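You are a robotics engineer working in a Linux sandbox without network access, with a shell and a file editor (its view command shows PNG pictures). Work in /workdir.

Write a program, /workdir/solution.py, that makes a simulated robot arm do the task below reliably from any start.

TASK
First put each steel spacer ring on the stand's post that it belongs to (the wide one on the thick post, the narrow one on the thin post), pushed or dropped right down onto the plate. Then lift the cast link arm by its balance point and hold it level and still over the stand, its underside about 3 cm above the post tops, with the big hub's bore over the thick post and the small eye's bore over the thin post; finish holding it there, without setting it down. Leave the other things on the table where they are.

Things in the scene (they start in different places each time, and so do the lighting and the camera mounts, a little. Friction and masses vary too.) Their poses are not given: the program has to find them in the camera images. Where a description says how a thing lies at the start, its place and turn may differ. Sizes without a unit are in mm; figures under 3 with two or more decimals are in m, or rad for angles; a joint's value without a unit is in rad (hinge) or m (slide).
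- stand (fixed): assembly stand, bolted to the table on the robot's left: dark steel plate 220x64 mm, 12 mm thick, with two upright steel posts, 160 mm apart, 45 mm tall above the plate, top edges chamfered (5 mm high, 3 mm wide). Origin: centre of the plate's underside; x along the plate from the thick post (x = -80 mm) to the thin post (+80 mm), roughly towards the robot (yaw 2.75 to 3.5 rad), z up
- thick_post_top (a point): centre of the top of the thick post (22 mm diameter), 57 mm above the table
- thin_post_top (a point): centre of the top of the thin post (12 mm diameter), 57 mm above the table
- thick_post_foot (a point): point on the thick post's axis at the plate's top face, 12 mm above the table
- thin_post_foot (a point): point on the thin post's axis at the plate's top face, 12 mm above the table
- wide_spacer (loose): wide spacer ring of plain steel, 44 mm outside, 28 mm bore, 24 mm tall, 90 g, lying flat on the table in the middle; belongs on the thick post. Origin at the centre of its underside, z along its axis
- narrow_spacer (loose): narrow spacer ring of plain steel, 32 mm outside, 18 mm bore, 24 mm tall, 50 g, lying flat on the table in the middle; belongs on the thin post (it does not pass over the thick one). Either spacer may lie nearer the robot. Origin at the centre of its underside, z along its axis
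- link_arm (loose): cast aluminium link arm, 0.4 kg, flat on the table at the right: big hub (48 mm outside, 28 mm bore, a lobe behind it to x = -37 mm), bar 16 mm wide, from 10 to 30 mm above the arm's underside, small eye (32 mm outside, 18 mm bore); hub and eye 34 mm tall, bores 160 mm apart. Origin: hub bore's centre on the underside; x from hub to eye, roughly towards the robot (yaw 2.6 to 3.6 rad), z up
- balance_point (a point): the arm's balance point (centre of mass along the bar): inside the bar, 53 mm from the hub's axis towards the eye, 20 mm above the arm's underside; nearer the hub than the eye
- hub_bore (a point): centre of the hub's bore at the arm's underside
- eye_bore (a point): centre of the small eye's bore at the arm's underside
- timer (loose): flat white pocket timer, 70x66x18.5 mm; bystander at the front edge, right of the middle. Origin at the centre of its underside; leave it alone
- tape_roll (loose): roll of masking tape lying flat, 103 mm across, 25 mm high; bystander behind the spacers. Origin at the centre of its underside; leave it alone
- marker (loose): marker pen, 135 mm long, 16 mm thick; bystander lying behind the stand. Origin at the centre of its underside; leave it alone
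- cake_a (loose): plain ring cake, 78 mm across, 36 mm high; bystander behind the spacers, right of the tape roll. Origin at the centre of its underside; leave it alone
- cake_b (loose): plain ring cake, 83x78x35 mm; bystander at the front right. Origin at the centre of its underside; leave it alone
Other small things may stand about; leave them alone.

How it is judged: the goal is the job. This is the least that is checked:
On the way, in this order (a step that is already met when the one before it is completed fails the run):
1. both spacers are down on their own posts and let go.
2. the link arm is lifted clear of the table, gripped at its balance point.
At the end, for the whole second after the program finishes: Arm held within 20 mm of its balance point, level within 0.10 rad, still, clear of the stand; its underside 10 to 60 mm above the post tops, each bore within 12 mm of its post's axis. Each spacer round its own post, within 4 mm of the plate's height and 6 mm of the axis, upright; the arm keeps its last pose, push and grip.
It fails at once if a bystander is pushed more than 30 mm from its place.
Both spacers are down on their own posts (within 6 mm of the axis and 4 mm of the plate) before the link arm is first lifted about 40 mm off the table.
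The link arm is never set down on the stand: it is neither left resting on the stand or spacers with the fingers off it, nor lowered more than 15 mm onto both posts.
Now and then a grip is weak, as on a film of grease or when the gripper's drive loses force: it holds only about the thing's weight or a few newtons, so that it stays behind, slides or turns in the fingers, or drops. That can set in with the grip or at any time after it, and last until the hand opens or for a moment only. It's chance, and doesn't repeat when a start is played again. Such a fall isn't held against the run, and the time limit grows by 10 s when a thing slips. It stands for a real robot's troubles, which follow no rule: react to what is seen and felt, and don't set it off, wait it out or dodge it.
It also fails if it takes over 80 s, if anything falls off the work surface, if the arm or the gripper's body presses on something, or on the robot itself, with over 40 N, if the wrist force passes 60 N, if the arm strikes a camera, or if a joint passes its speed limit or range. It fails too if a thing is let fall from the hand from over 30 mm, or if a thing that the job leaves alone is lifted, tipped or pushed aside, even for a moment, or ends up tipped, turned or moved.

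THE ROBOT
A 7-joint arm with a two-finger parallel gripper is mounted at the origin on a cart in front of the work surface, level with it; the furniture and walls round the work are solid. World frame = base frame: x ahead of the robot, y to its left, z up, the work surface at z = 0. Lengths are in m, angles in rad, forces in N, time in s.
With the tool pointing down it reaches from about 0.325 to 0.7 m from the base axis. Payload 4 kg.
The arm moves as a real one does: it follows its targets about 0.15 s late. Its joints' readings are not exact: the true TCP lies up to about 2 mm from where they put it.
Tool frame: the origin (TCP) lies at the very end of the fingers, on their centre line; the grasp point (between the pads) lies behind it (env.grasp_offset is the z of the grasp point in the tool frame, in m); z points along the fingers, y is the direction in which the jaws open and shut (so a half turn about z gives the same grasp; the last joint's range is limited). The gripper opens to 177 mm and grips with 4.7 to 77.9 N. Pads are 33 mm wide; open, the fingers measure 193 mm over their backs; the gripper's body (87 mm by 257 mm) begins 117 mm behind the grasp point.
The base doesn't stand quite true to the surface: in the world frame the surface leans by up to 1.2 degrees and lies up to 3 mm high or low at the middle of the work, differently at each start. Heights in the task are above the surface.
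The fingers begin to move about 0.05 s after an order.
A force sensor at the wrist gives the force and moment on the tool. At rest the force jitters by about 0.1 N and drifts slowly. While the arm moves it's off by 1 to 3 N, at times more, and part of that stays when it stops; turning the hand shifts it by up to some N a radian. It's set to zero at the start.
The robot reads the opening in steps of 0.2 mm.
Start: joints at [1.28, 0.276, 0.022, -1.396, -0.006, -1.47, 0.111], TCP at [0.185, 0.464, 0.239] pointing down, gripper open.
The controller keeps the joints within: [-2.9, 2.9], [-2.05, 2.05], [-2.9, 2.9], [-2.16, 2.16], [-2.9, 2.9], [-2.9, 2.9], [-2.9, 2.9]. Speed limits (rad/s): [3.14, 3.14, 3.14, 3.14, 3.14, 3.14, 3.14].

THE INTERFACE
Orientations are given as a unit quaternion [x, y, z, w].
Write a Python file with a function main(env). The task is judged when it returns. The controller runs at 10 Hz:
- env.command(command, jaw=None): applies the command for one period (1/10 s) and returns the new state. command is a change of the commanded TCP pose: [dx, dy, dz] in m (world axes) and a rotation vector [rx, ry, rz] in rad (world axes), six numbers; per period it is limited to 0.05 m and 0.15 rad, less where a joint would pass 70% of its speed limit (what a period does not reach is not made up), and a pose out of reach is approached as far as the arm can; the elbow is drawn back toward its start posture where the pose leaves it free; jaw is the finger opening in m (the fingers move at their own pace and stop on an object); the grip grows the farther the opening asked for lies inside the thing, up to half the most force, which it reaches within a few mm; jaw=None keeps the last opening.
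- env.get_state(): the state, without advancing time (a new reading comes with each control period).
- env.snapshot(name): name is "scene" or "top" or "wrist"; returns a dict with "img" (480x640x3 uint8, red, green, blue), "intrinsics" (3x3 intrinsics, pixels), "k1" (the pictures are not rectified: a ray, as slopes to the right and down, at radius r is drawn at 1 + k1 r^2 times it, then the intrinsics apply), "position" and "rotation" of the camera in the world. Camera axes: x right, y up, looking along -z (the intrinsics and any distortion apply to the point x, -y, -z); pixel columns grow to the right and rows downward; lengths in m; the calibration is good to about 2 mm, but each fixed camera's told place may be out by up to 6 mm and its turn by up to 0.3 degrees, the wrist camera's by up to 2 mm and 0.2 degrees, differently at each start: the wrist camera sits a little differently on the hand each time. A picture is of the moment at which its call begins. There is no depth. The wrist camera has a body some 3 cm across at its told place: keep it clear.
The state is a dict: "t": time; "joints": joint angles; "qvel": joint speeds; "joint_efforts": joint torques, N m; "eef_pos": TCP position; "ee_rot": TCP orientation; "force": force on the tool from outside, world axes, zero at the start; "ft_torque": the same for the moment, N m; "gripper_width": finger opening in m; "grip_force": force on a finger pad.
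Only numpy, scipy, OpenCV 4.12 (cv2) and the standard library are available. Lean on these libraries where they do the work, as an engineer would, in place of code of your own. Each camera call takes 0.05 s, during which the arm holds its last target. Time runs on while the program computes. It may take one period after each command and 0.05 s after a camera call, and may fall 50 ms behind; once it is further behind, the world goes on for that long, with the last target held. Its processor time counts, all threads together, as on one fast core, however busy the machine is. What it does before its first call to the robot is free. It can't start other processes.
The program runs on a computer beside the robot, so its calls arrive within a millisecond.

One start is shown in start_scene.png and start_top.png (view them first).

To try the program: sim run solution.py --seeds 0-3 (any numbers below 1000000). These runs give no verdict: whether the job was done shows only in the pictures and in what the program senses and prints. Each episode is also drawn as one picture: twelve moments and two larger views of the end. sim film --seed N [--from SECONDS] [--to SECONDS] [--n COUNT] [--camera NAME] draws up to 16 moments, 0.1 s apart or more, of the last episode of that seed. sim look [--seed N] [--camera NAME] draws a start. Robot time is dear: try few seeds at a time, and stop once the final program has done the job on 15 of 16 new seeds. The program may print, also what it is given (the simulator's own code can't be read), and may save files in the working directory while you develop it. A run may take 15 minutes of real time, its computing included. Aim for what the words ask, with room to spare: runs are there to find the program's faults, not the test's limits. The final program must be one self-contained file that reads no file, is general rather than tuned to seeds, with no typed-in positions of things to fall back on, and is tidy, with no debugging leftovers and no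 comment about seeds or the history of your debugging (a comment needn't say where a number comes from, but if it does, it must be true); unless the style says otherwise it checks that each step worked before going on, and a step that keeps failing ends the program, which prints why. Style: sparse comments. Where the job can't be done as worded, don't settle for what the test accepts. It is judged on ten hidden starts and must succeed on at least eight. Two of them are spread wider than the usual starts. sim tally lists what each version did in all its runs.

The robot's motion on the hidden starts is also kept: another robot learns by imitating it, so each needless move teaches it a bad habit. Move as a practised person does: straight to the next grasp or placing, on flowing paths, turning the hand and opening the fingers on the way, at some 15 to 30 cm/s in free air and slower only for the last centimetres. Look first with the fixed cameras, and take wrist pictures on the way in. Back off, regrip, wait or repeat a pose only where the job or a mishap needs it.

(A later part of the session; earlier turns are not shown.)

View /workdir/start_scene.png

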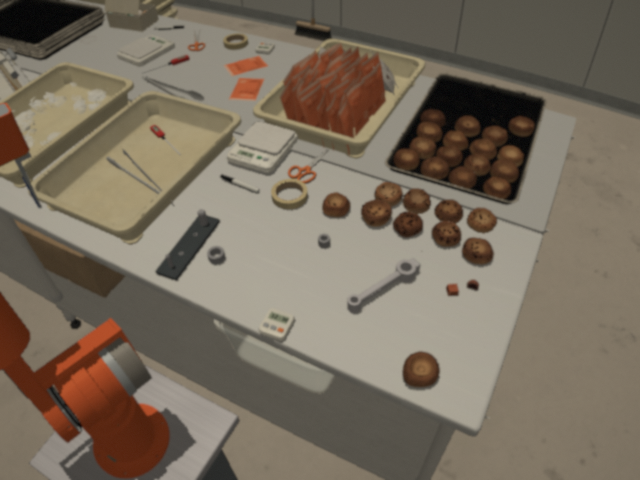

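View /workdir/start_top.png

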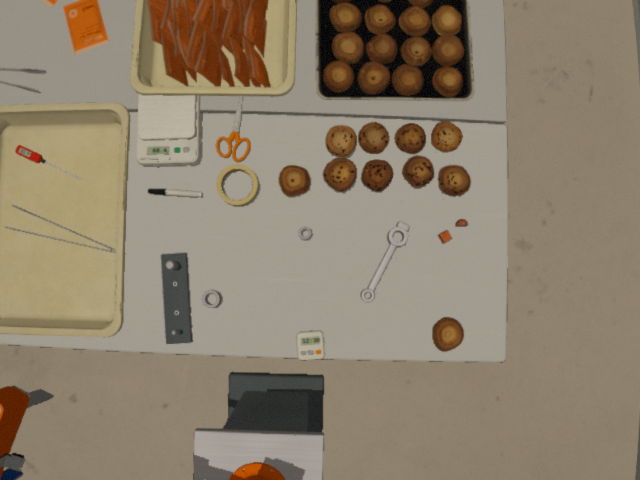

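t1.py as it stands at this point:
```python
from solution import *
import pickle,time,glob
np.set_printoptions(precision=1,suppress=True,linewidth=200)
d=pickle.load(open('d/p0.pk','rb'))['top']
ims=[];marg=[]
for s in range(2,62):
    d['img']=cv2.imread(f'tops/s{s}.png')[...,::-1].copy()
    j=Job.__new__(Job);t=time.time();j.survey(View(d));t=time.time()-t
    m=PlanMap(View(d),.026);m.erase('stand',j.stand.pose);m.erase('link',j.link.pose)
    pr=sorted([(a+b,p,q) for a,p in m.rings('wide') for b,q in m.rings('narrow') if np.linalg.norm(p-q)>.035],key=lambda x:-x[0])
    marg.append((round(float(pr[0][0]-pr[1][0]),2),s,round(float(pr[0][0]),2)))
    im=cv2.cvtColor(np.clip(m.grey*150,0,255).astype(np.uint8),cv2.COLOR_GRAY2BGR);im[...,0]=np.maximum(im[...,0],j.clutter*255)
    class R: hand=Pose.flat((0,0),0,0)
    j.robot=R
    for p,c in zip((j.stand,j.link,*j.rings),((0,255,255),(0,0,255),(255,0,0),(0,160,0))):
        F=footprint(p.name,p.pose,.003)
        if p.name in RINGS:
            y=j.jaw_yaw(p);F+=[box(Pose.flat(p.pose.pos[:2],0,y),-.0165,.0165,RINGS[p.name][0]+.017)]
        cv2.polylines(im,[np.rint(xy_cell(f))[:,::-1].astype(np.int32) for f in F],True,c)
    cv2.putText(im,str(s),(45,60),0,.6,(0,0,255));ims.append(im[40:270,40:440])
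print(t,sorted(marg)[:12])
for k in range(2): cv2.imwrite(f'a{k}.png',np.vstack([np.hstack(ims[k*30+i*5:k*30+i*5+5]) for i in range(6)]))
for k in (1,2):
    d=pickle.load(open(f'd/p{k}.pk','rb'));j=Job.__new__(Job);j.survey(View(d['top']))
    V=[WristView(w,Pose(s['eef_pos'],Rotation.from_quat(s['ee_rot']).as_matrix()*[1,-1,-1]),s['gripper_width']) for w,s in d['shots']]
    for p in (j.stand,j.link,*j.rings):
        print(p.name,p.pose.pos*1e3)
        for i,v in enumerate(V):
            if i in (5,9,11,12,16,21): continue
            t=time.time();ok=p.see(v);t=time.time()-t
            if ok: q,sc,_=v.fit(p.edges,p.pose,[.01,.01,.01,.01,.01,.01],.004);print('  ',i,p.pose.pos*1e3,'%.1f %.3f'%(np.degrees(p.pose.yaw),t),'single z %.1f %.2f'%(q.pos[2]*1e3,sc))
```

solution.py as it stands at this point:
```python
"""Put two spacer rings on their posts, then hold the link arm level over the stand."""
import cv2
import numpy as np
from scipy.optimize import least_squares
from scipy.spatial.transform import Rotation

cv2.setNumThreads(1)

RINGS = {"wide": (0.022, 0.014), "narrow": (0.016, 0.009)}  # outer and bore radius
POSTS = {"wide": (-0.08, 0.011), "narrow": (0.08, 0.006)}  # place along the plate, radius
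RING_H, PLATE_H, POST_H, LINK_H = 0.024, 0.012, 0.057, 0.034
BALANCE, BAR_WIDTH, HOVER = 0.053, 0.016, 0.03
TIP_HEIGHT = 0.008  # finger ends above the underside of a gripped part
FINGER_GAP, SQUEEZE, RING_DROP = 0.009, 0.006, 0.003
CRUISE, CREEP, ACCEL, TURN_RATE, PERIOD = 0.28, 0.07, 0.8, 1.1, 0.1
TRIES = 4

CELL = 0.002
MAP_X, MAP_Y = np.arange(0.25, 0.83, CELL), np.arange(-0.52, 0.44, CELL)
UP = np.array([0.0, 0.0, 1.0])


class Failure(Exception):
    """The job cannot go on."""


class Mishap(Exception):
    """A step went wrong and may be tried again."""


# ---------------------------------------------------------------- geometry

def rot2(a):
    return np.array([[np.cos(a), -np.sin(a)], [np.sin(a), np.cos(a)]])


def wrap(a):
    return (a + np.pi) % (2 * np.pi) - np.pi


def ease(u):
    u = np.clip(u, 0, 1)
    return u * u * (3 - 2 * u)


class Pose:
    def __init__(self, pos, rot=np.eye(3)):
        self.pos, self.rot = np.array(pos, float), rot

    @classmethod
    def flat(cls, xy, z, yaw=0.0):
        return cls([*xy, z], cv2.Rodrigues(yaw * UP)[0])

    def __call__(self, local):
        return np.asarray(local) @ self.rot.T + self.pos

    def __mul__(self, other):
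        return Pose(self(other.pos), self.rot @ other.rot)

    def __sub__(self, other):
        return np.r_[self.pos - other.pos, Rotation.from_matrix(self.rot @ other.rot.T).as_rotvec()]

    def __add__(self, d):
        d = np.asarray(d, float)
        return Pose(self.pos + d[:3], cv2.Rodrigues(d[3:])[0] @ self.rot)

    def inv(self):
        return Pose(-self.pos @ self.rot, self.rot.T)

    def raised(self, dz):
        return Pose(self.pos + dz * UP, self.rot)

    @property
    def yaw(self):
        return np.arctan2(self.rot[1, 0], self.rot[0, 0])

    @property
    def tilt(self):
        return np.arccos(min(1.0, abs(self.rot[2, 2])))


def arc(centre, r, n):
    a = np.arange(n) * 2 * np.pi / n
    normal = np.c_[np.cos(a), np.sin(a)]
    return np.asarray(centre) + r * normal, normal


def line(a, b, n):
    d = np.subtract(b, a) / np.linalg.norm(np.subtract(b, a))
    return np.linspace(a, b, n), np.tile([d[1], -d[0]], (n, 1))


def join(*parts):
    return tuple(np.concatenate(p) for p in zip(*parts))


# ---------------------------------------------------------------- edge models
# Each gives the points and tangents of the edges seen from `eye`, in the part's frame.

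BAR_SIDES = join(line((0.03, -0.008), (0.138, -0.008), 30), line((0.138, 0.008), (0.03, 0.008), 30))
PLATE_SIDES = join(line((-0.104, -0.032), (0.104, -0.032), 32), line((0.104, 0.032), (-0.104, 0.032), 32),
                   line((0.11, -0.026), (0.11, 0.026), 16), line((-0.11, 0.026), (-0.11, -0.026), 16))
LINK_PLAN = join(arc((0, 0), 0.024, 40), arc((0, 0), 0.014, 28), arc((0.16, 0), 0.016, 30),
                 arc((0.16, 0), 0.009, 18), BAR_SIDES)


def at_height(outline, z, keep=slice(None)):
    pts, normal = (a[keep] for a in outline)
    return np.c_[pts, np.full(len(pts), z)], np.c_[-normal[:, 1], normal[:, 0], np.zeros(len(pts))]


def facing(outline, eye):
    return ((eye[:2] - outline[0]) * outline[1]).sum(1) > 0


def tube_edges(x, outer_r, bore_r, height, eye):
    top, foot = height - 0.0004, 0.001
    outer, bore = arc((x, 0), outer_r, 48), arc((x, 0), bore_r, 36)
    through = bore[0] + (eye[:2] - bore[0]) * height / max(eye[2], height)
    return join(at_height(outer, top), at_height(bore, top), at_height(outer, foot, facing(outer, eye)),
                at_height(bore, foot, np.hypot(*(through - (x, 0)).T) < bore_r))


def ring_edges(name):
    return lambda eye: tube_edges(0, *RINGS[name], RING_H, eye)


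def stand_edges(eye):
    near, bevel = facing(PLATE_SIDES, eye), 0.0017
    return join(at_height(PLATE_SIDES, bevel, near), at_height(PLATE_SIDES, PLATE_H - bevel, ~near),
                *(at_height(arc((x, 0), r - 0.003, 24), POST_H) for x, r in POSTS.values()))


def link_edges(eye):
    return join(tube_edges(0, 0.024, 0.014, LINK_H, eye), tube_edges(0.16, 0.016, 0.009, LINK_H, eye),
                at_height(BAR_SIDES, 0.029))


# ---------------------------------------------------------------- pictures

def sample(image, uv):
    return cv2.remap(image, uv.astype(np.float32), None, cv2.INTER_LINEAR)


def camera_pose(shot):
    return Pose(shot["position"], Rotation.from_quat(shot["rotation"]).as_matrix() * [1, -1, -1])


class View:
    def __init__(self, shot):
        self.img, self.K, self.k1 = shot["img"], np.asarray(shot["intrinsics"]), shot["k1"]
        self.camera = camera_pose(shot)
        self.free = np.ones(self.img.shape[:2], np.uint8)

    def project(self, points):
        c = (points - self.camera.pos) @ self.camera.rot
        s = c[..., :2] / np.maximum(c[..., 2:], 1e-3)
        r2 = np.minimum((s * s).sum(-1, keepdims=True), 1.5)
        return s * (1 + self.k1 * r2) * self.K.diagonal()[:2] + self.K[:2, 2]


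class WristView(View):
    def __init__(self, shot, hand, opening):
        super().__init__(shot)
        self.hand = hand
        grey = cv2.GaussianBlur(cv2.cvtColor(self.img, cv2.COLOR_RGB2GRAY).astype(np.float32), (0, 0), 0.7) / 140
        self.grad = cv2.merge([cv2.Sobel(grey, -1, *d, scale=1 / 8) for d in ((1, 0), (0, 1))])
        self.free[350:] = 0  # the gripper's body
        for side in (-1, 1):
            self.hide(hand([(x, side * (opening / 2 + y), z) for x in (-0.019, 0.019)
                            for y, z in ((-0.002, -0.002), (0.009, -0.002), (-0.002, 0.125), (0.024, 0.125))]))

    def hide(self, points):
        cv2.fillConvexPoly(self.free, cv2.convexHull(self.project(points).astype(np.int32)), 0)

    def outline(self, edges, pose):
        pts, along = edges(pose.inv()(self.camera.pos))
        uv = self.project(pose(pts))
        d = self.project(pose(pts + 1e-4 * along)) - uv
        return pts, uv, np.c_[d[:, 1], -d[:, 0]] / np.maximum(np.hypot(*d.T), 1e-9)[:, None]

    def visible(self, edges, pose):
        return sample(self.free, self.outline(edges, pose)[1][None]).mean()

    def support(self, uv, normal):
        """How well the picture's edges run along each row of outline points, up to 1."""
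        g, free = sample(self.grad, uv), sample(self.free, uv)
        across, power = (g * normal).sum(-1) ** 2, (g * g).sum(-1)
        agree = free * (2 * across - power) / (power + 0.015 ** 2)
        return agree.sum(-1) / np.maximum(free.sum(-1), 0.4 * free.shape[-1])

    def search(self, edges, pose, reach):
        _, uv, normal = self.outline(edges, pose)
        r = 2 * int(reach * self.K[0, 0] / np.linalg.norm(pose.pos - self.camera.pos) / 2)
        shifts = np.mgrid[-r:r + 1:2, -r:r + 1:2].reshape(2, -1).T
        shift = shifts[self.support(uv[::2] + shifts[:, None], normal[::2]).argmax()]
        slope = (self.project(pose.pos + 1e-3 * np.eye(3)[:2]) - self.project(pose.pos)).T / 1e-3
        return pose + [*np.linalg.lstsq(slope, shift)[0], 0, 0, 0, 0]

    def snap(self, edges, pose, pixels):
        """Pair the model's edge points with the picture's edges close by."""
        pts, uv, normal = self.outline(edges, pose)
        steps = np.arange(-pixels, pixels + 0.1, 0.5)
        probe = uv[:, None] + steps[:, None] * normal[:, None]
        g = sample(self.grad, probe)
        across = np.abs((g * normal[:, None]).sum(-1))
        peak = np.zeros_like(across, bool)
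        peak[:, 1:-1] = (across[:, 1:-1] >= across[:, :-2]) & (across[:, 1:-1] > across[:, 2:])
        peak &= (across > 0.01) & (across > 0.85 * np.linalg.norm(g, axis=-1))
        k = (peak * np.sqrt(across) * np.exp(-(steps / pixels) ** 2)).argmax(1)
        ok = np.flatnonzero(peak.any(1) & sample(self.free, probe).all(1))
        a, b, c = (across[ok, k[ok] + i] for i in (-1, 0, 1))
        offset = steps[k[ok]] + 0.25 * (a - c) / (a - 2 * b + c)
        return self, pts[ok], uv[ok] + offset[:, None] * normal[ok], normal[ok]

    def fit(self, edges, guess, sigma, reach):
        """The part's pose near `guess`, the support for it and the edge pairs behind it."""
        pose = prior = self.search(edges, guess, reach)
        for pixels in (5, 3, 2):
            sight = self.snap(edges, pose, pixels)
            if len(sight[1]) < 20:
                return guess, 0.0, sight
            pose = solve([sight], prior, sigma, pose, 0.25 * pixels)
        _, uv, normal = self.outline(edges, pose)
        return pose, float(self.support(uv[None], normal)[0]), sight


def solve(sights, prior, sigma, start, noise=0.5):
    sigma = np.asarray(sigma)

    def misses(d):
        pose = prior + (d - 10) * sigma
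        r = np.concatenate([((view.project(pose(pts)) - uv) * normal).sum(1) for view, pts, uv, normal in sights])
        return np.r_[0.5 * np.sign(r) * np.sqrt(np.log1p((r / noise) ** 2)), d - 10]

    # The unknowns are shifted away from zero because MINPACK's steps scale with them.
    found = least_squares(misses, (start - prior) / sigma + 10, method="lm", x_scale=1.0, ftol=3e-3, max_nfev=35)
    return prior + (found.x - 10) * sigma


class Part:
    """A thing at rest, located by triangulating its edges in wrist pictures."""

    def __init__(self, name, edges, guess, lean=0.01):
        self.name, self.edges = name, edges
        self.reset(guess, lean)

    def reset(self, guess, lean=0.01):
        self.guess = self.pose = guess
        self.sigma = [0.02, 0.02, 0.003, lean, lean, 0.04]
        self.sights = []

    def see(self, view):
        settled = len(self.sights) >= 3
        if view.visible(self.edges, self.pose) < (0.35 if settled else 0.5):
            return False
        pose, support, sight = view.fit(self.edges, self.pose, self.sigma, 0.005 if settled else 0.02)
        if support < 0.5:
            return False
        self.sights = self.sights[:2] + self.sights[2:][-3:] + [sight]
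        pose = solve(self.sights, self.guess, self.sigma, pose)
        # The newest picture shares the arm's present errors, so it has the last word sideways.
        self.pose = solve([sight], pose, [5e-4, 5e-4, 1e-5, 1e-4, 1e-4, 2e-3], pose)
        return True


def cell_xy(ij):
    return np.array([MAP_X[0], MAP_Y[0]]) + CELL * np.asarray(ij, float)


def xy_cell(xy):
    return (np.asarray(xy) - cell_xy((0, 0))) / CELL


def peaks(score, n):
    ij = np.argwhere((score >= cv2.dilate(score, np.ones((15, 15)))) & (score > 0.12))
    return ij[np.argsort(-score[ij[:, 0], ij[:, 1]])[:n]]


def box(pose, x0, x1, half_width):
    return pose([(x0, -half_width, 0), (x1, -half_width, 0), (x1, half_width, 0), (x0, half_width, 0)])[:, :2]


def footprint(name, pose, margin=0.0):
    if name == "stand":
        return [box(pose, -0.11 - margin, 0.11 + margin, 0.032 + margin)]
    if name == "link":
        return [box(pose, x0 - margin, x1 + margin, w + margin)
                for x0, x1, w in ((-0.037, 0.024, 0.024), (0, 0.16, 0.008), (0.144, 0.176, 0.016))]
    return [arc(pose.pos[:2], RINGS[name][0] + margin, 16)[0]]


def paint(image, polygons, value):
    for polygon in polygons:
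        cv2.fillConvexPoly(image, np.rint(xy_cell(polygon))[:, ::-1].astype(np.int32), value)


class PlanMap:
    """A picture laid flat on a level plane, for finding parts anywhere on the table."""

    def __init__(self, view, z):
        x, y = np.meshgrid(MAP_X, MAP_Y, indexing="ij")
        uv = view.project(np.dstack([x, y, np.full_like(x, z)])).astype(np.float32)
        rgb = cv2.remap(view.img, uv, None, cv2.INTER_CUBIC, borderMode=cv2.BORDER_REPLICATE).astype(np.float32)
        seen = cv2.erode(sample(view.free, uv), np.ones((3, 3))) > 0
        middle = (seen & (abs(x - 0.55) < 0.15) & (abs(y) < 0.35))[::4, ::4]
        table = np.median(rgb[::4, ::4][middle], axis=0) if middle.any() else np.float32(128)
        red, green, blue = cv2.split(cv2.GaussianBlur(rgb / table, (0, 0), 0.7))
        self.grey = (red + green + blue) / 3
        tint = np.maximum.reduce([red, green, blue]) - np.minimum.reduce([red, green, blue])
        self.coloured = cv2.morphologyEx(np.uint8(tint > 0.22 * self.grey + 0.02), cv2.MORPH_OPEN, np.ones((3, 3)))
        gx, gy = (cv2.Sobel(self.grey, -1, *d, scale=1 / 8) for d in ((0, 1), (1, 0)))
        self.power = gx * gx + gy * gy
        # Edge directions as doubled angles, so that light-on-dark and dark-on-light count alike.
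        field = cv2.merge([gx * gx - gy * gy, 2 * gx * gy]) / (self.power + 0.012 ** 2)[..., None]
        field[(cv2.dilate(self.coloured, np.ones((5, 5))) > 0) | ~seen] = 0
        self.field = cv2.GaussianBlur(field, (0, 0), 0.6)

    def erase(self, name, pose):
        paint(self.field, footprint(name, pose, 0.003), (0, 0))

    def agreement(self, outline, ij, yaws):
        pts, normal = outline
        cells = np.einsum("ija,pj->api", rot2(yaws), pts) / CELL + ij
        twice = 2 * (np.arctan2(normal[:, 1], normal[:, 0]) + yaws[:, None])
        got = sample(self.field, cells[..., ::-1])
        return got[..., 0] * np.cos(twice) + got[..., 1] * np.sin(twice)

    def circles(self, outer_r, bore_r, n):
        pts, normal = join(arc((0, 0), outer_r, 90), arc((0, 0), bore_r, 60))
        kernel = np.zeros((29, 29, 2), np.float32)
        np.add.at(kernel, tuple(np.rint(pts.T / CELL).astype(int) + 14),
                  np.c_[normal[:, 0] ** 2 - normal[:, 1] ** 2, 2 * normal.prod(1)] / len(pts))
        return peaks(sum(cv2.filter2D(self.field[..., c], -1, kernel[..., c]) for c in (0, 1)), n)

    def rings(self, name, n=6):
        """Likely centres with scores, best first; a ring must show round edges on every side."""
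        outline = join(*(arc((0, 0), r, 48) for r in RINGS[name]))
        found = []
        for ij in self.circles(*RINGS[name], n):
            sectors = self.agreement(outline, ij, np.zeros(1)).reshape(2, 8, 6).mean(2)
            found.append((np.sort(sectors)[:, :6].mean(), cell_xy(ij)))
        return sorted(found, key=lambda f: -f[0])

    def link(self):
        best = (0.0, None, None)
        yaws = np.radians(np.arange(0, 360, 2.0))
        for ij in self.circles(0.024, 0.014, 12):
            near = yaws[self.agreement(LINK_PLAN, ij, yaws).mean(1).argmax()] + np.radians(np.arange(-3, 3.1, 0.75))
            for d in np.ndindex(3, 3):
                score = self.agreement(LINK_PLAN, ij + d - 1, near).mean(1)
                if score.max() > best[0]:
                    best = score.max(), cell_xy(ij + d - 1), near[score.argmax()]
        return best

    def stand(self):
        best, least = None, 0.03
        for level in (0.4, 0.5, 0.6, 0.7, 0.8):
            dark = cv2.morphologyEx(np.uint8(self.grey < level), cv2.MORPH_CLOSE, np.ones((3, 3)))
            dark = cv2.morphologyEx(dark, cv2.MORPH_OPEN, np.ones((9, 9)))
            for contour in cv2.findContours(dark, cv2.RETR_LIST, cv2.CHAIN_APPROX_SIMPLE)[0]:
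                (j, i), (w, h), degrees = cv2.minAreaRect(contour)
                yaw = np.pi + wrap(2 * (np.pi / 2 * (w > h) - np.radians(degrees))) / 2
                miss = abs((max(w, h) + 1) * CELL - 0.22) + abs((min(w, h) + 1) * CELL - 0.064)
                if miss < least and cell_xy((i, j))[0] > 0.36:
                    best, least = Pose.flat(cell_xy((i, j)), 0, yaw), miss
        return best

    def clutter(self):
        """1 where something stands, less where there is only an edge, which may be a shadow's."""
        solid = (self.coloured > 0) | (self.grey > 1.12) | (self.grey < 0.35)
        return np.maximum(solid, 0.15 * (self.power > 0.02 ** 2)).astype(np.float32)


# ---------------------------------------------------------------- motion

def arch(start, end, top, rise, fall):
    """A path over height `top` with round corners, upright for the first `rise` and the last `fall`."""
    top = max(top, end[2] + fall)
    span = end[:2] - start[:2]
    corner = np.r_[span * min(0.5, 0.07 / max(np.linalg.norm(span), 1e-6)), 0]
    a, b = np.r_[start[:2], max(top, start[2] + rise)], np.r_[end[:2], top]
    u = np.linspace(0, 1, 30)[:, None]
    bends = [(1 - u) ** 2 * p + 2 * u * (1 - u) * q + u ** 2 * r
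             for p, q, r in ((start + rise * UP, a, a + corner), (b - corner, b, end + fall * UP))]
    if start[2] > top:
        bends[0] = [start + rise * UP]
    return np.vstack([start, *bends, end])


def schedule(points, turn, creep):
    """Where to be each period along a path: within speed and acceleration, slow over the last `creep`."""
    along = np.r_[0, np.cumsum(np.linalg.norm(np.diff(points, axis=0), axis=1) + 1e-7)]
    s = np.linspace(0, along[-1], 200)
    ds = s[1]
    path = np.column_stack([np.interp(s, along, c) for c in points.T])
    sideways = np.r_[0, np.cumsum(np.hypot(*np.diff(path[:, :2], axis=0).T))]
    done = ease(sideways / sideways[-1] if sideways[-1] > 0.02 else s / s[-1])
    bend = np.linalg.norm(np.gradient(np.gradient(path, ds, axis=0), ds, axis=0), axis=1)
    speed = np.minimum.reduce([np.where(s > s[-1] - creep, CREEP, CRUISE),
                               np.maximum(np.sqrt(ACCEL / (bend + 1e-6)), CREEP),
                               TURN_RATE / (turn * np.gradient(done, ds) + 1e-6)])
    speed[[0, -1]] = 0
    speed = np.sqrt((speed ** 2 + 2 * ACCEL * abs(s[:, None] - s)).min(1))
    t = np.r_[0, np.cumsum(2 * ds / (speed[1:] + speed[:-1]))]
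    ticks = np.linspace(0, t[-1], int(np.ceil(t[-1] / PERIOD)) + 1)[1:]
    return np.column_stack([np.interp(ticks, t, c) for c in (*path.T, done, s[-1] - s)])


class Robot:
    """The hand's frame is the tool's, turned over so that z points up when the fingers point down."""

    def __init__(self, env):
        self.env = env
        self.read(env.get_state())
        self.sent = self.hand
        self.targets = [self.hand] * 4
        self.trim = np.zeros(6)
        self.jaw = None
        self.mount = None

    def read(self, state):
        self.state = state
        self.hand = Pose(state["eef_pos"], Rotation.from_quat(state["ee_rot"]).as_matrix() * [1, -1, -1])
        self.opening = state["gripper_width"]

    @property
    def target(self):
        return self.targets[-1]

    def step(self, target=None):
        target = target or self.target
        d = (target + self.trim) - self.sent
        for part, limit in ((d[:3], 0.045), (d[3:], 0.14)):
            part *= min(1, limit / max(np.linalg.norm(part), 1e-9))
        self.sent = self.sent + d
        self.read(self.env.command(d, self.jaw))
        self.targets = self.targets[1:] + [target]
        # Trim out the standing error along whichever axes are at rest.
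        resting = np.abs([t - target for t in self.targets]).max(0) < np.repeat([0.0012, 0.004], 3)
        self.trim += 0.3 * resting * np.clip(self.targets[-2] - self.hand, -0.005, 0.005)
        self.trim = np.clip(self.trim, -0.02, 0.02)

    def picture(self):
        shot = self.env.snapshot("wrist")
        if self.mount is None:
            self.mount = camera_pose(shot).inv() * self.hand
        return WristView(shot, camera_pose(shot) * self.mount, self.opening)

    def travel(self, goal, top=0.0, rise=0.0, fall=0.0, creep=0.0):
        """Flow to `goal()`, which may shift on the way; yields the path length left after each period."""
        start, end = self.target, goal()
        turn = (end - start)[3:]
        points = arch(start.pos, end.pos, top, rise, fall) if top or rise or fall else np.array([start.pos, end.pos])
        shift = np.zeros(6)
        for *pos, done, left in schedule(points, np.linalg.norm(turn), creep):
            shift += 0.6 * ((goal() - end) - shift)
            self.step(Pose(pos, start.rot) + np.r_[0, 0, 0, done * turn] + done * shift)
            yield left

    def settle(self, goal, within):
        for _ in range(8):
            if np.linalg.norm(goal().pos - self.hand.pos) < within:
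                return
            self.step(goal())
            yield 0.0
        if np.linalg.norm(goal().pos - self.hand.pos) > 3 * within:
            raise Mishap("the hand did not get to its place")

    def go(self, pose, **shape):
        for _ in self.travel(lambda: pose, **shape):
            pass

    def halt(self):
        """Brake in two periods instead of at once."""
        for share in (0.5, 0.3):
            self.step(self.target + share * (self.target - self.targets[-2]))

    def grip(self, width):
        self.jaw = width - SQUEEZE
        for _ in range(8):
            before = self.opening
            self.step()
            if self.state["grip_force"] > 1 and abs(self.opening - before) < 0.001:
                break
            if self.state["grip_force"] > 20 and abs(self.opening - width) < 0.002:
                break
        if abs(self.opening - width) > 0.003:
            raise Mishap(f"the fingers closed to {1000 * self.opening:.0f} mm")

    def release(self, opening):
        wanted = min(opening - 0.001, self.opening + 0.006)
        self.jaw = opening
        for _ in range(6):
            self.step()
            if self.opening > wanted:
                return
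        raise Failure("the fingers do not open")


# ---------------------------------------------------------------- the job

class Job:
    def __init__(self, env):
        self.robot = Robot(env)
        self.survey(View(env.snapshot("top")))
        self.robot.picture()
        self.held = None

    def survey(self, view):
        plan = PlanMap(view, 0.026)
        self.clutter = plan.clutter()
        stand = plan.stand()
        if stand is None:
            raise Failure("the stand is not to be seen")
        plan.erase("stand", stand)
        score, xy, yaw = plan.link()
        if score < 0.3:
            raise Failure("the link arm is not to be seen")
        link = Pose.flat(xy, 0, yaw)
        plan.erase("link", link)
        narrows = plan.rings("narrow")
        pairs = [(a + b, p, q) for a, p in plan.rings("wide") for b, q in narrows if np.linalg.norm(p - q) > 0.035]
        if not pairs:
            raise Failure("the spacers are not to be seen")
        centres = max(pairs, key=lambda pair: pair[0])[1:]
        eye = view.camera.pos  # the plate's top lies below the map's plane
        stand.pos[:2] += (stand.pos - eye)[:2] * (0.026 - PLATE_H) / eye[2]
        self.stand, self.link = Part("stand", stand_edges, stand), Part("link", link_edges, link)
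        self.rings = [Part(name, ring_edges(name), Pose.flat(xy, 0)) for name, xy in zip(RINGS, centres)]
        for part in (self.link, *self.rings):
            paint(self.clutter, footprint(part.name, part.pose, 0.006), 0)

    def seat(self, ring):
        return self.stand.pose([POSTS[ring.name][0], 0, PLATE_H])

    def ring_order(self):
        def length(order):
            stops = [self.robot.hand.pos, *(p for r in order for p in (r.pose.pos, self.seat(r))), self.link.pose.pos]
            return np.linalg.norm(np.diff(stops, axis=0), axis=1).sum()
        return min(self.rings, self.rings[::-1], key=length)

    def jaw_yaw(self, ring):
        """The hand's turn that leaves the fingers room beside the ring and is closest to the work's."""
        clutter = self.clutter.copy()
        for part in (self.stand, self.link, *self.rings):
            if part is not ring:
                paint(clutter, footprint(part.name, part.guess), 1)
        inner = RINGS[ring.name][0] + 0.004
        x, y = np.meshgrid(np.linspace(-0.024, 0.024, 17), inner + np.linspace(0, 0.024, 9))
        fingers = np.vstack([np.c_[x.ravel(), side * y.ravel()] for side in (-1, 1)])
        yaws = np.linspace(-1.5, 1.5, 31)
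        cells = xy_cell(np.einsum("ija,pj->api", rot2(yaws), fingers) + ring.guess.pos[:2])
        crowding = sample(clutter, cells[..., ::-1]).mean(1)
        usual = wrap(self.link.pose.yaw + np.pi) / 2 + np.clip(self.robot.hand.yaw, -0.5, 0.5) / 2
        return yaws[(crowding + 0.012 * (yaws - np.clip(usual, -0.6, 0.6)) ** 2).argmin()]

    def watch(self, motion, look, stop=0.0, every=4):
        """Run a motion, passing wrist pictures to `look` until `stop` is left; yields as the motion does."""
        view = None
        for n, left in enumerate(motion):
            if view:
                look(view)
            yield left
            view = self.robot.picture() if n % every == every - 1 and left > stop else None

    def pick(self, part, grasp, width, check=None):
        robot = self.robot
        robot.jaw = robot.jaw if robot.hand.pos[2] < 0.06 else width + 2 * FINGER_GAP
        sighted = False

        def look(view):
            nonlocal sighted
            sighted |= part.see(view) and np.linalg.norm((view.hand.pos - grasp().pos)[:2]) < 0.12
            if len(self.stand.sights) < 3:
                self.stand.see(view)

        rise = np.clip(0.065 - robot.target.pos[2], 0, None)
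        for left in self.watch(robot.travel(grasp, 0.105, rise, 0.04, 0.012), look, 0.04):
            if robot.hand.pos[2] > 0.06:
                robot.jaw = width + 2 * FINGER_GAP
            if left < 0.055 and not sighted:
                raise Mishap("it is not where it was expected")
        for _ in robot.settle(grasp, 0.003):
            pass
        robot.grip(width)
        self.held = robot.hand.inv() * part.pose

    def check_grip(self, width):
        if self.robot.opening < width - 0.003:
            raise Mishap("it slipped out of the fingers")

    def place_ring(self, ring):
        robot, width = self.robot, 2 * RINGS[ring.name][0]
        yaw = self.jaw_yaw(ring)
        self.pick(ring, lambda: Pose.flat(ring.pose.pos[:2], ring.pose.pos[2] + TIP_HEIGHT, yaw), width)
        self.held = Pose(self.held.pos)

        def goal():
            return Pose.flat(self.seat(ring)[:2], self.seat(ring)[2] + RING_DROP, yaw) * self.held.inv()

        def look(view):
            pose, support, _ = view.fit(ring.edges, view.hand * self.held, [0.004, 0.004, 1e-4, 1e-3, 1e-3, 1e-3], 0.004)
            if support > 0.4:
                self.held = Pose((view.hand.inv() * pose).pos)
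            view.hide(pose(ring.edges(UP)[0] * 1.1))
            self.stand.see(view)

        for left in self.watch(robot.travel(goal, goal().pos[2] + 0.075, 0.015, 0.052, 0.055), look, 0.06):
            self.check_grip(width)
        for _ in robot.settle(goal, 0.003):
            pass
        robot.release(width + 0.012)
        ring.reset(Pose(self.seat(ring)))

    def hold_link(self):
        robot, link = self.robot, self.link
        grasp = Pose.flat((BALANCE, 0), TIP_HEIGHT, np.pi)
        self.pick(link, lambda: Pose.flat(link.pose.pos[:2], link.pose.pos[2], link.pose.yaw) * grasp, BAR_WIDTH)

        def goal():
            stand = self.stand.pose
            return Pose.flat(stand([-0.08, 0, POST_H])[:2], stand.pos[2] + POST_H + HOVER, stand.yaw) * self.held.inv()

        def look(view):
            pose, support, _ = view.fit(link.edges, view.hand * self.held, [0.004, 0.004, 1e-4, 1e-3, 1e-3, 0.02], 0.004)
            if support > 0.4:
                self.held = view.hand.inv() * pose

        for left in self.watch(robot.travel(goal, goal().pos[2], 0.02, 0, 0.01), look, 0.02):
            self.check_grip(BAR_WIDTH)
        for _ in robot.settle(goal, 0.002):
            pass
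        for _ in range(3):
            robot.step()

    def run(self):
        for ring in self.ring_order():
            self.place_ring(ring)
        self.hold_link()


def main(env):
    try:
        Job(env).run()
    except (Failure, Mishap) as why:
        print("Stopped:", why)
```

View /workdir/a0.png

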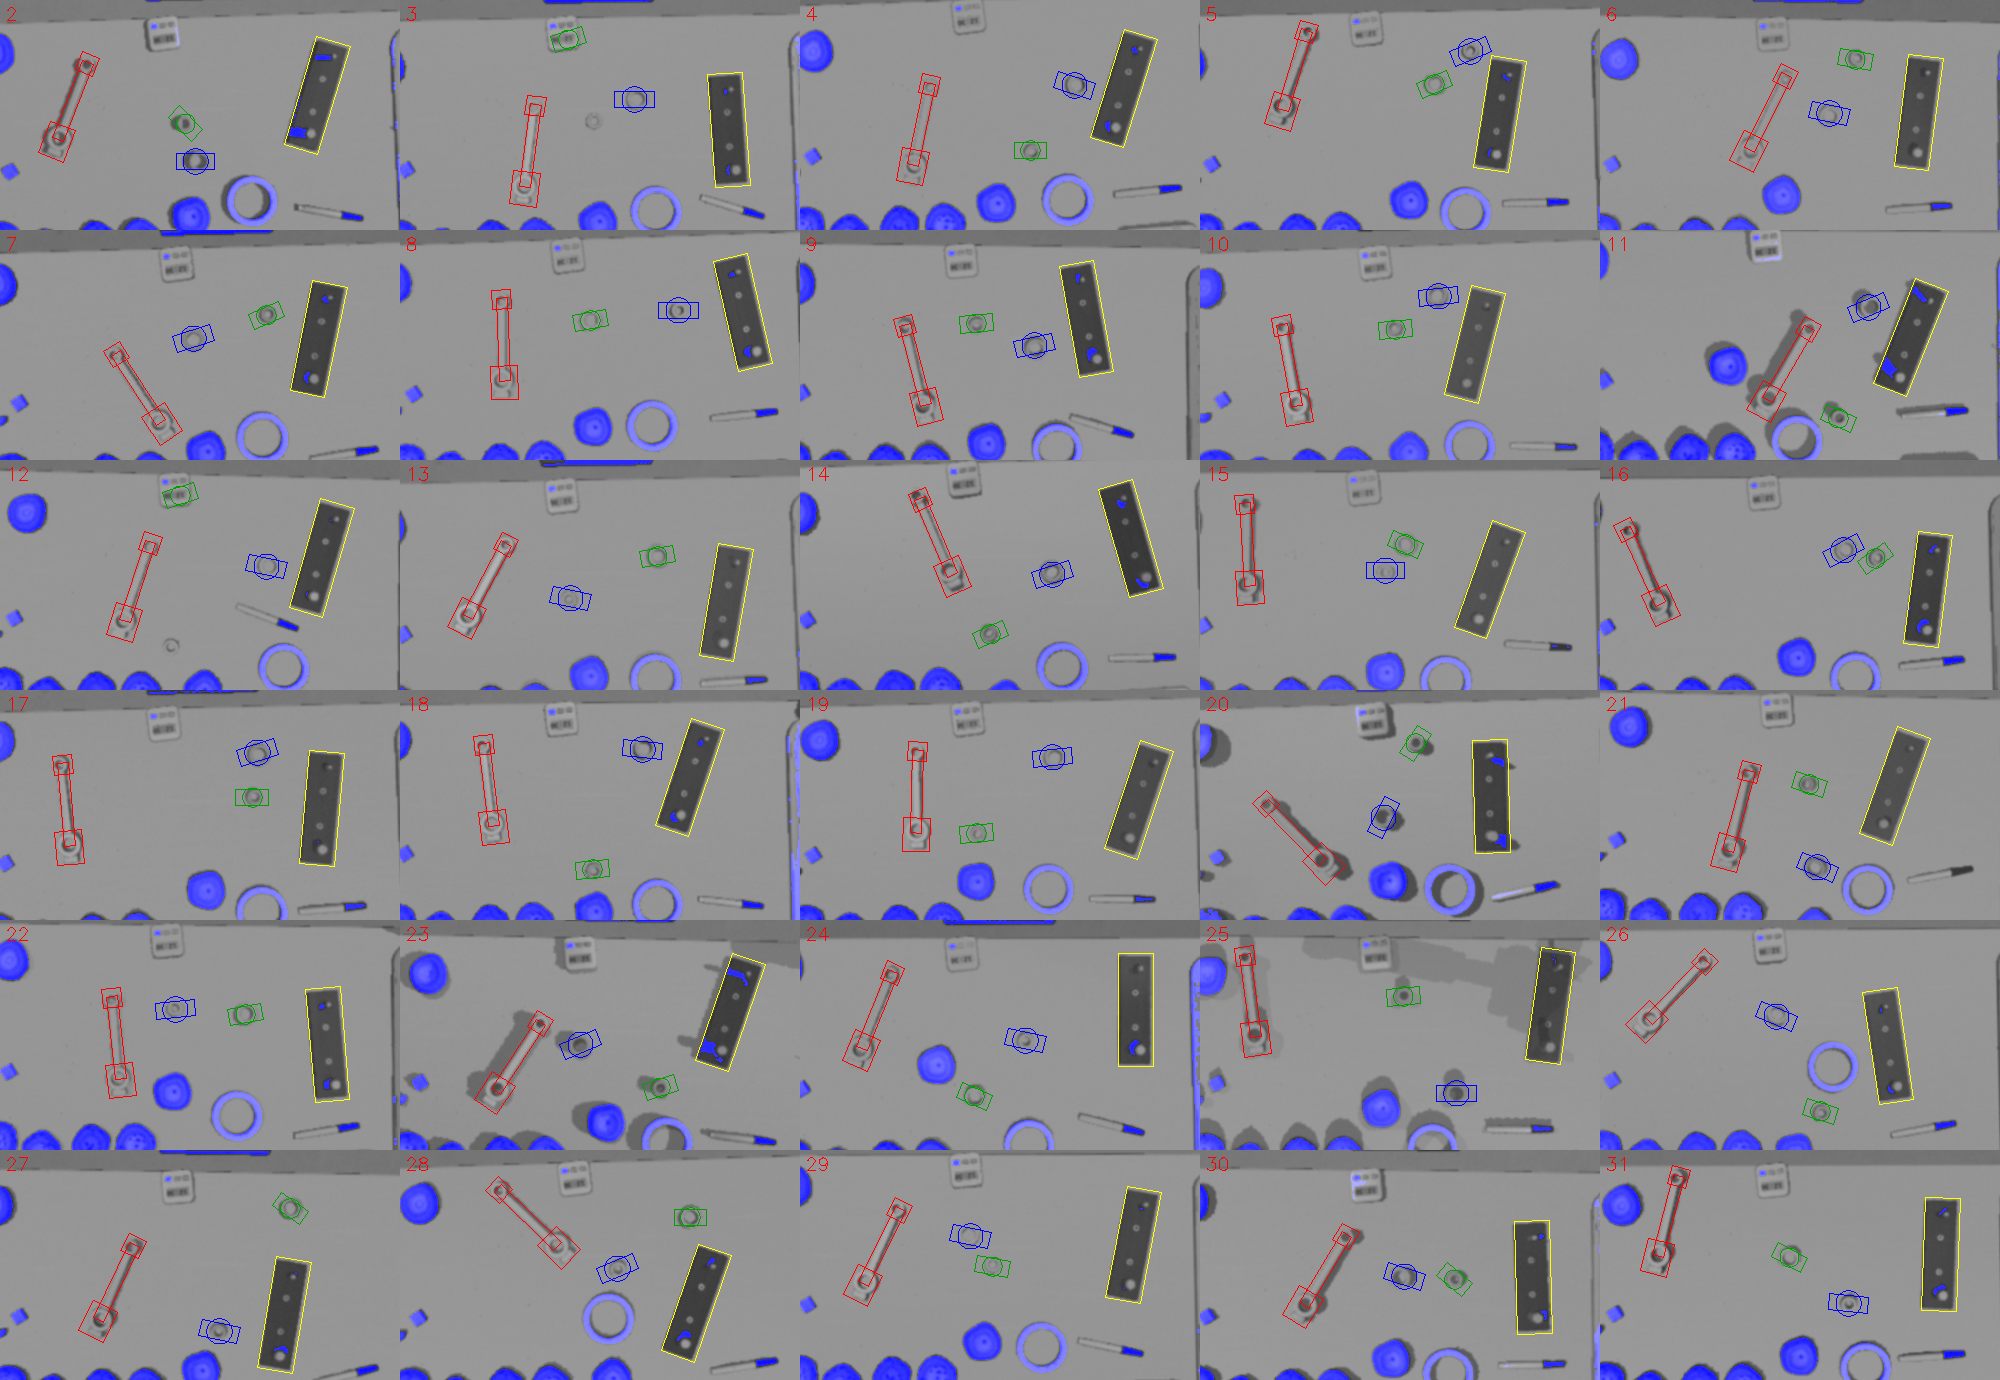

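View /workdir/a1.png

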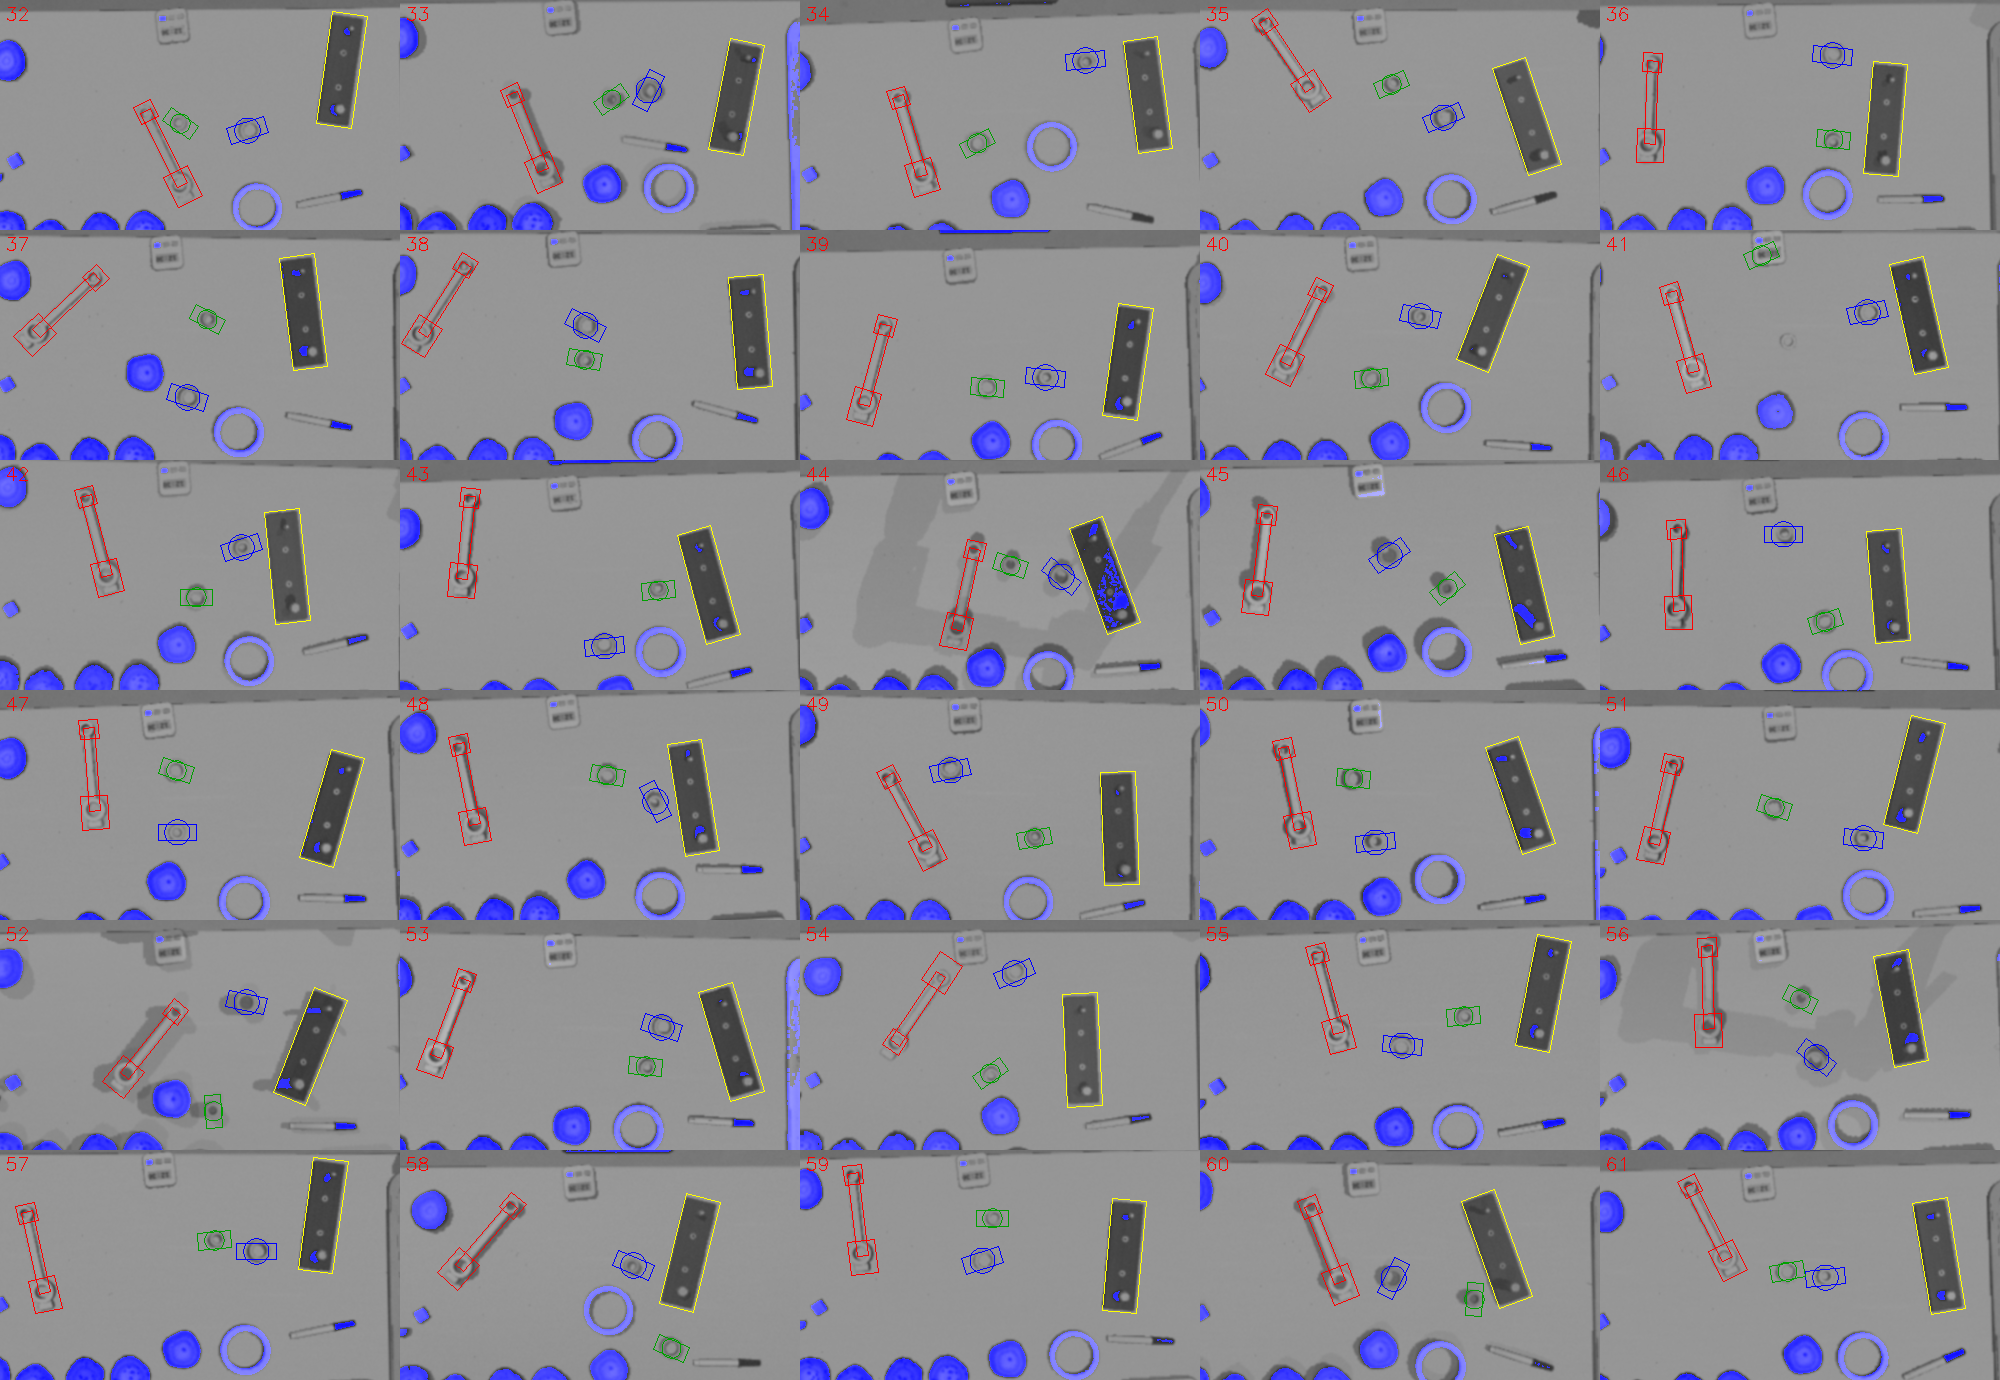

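```bash
cd /workdir; python3 - <<'E'
s=open('solution.py').read()
s=s.replace("    def link(self):","    def link(self, about):").replace("yaws = np.radians(np.arange(0, 360, 2.0))","yaws = about + np.radians(np.arange(-88, 89, 2.0))").replace("plan.link()","plan.link(np.pi)")
s=s.replace("(self.power + 0.012 ** 2)","(self.power + EPS ** 2)").replace("CELL = 0.002","EPS=0.012\nCELL = 0.002")
open('solution.py','w').write(s)
E
cat > t5.py <<'E'
import solution
from solution import *
import pickle
np.set_printoptions(precision=2,suppress=True,linewidth=220)
d=pickle.load(open('d/p0.pk','rb'))['top']
rs=np.arange(4,33,2)*1e-3
for eps in (.012,.007,.004):
  solution.EPS=eps;W=[];N=[];O=[];tiles=[]
  for s in range(2,62):
    d['img']=cv2.imread(f'tops/s{s}.png')[...,::-1].copy()
    m=PlanMap(View(d),.026);m.erase('stand',m.stand());l=m.link(np.pi);m.erase('link',Pose.flat(l[1],0,l[2]))
    y,x=np.mgrid[-14:15,-14:15];r=np.hypot(x,y)*CELL;a=2*np.arctan2(x,y);w=((r>.006)&(r<.024))/1.;w/=w.sum()
    sc=cv2.filter2D(m.field[...,0],-1,w*np.cos(a))+cv2.filter2D(m.field[...,1],-1,w*np.sin(a))
    P=peaks(sc,3);v=[sc[tuple(p)] for p in P]+[0]
    pr=[np.array([m.agreement(arc((0,0),r,48),p,np.zeros(1)).mean() for r in rs]) for p in P[:2]]
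    size=[p[9:11].mean()-p[1:3].mean() for p in pr];k=int(np.argmax(size))
    W.append(np.r_[v[k],size[k],pr[k]]);N.append(np.r_[v[1-k],size[1-k],pr[1-k]]);O.append(v[2])
    tiles.append(cv2.resize(np.hstack([m.grey[p[0]-17:p[0]+18,p[1]-17:p[1]+18] for p in (P[k],P[1-k])])*170,None,fx=3,fy=3,interpolation=cv2.INTER_CUBIC))
  W,N,O=map(np.array,(W,N,O));print(eps)
  for A in (W,N): print(A.mean(0),'\n',A.std(0))
  print('detect margin',np.sort(np.minimum(W[:,0],N[:,0])-O)[:6],'size margin',np.sort(W[:,1]-N[:,1])[:6])
  if eps==.007: cv2.imwrite('a.png',np.vstack([np.hstack(tiles[i*6:i*6+6]) for i in range(10)]))
E
python3 t5.py
```

View /workdir/a.png

```text
0.012
[0.58 0.24 0.11 0.25 0.43 0.55 0.58 0.57 0.61 0.63 0.61 0.6  0.57 0.47 0.3  0.14 0.05] 
 [0.05 0.12 0.1  0.14 0.19 0.16 0.1  0.09 0.12 0.1  0.07 0.1  0.17 0.19 0.14 0.08 0.05]
[ 0.54 -0.13  0.38  0.44  0.45  0.56  0.61  0.53  0.56  0.65  0.62  0.42  0.21  0.11  0.07  0.04  0.02] 
 [0.07 0.2  0.18 0.15 0.19 0.12 0.09 0.09 0.14 0.14 0.13 0.12 0.18 0.2  0.16 0.09 0.06]
detect margin [0.02 0.02 0.03 0.04 0.04 0.05] size margin [0.   0.01 0.01 0.01 0.02 0.05]
0.007
[0.61 0.24 0.16 0.28 0.45 0.58 0.61 0.58 0.61 0.66 0.66 0.63 0.57 0.47 0.31 0.15 0.06] 
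 [0.06 0.13 0.13 0.16 0.21 0.16 0.1  0.1  0.14 0.1  0.09 0.1  0.21 0.27 0.2  0.11 0.06]
[ 0.6  -0.09  0.39  0.49  0.52  0.59  0.63  0.57  0.62  0.71  0.69  0.52  0.32  0.22  0.16  0.09  0.04] 
 [0.06 0.2  0.19 0.14 0.18 0.13 0.09 0.09 0.14 0.12 0.12 0.13 0.23 0.29 0.24 0.14 0.08]
detect margin [0.   0.03 0.04 0.05 0.06 0.08] size margin [0.01 0.01 0.03 0.04 0.05 0.06]
0.004
[0.63 0.24 0.19 0.31 0.47 0.6  0.62 0.58 0.62 0.68 0.69 0.67 0.59 0.49 0.34 0.17 0.07] 
 [0.06 0.15 0.15 0.18 0.22 0.16 0.1  0.1  0.15 0.11 0.1  0.09 0.2  0.29 0.23 0.13 0.08]
[ 0.64 -0.06  0.39  0.52  0.55  0.61  0.64  0.59  0.65  0.74  0.72  0.57  0.39  0.28  0.22  0.12  0.05] 
 [0.06 0.18 0.19 0.12 0.19 0.13 0.09 0.09 0.13 0.12 0.13 0.12 0.24 0.32 0.29 0.17 0.09]
detect margin [0.03 0.03 0.05 0.06 0.07 0.1 ] size margin [0.   0.01 0.03 0.03 0.05 0.06]
[ WARN:0@14.544] global loadsave.cpp:1063 imwrite_ Unsupported depth image for selected encoder is fallbacked to CV_8U.
```

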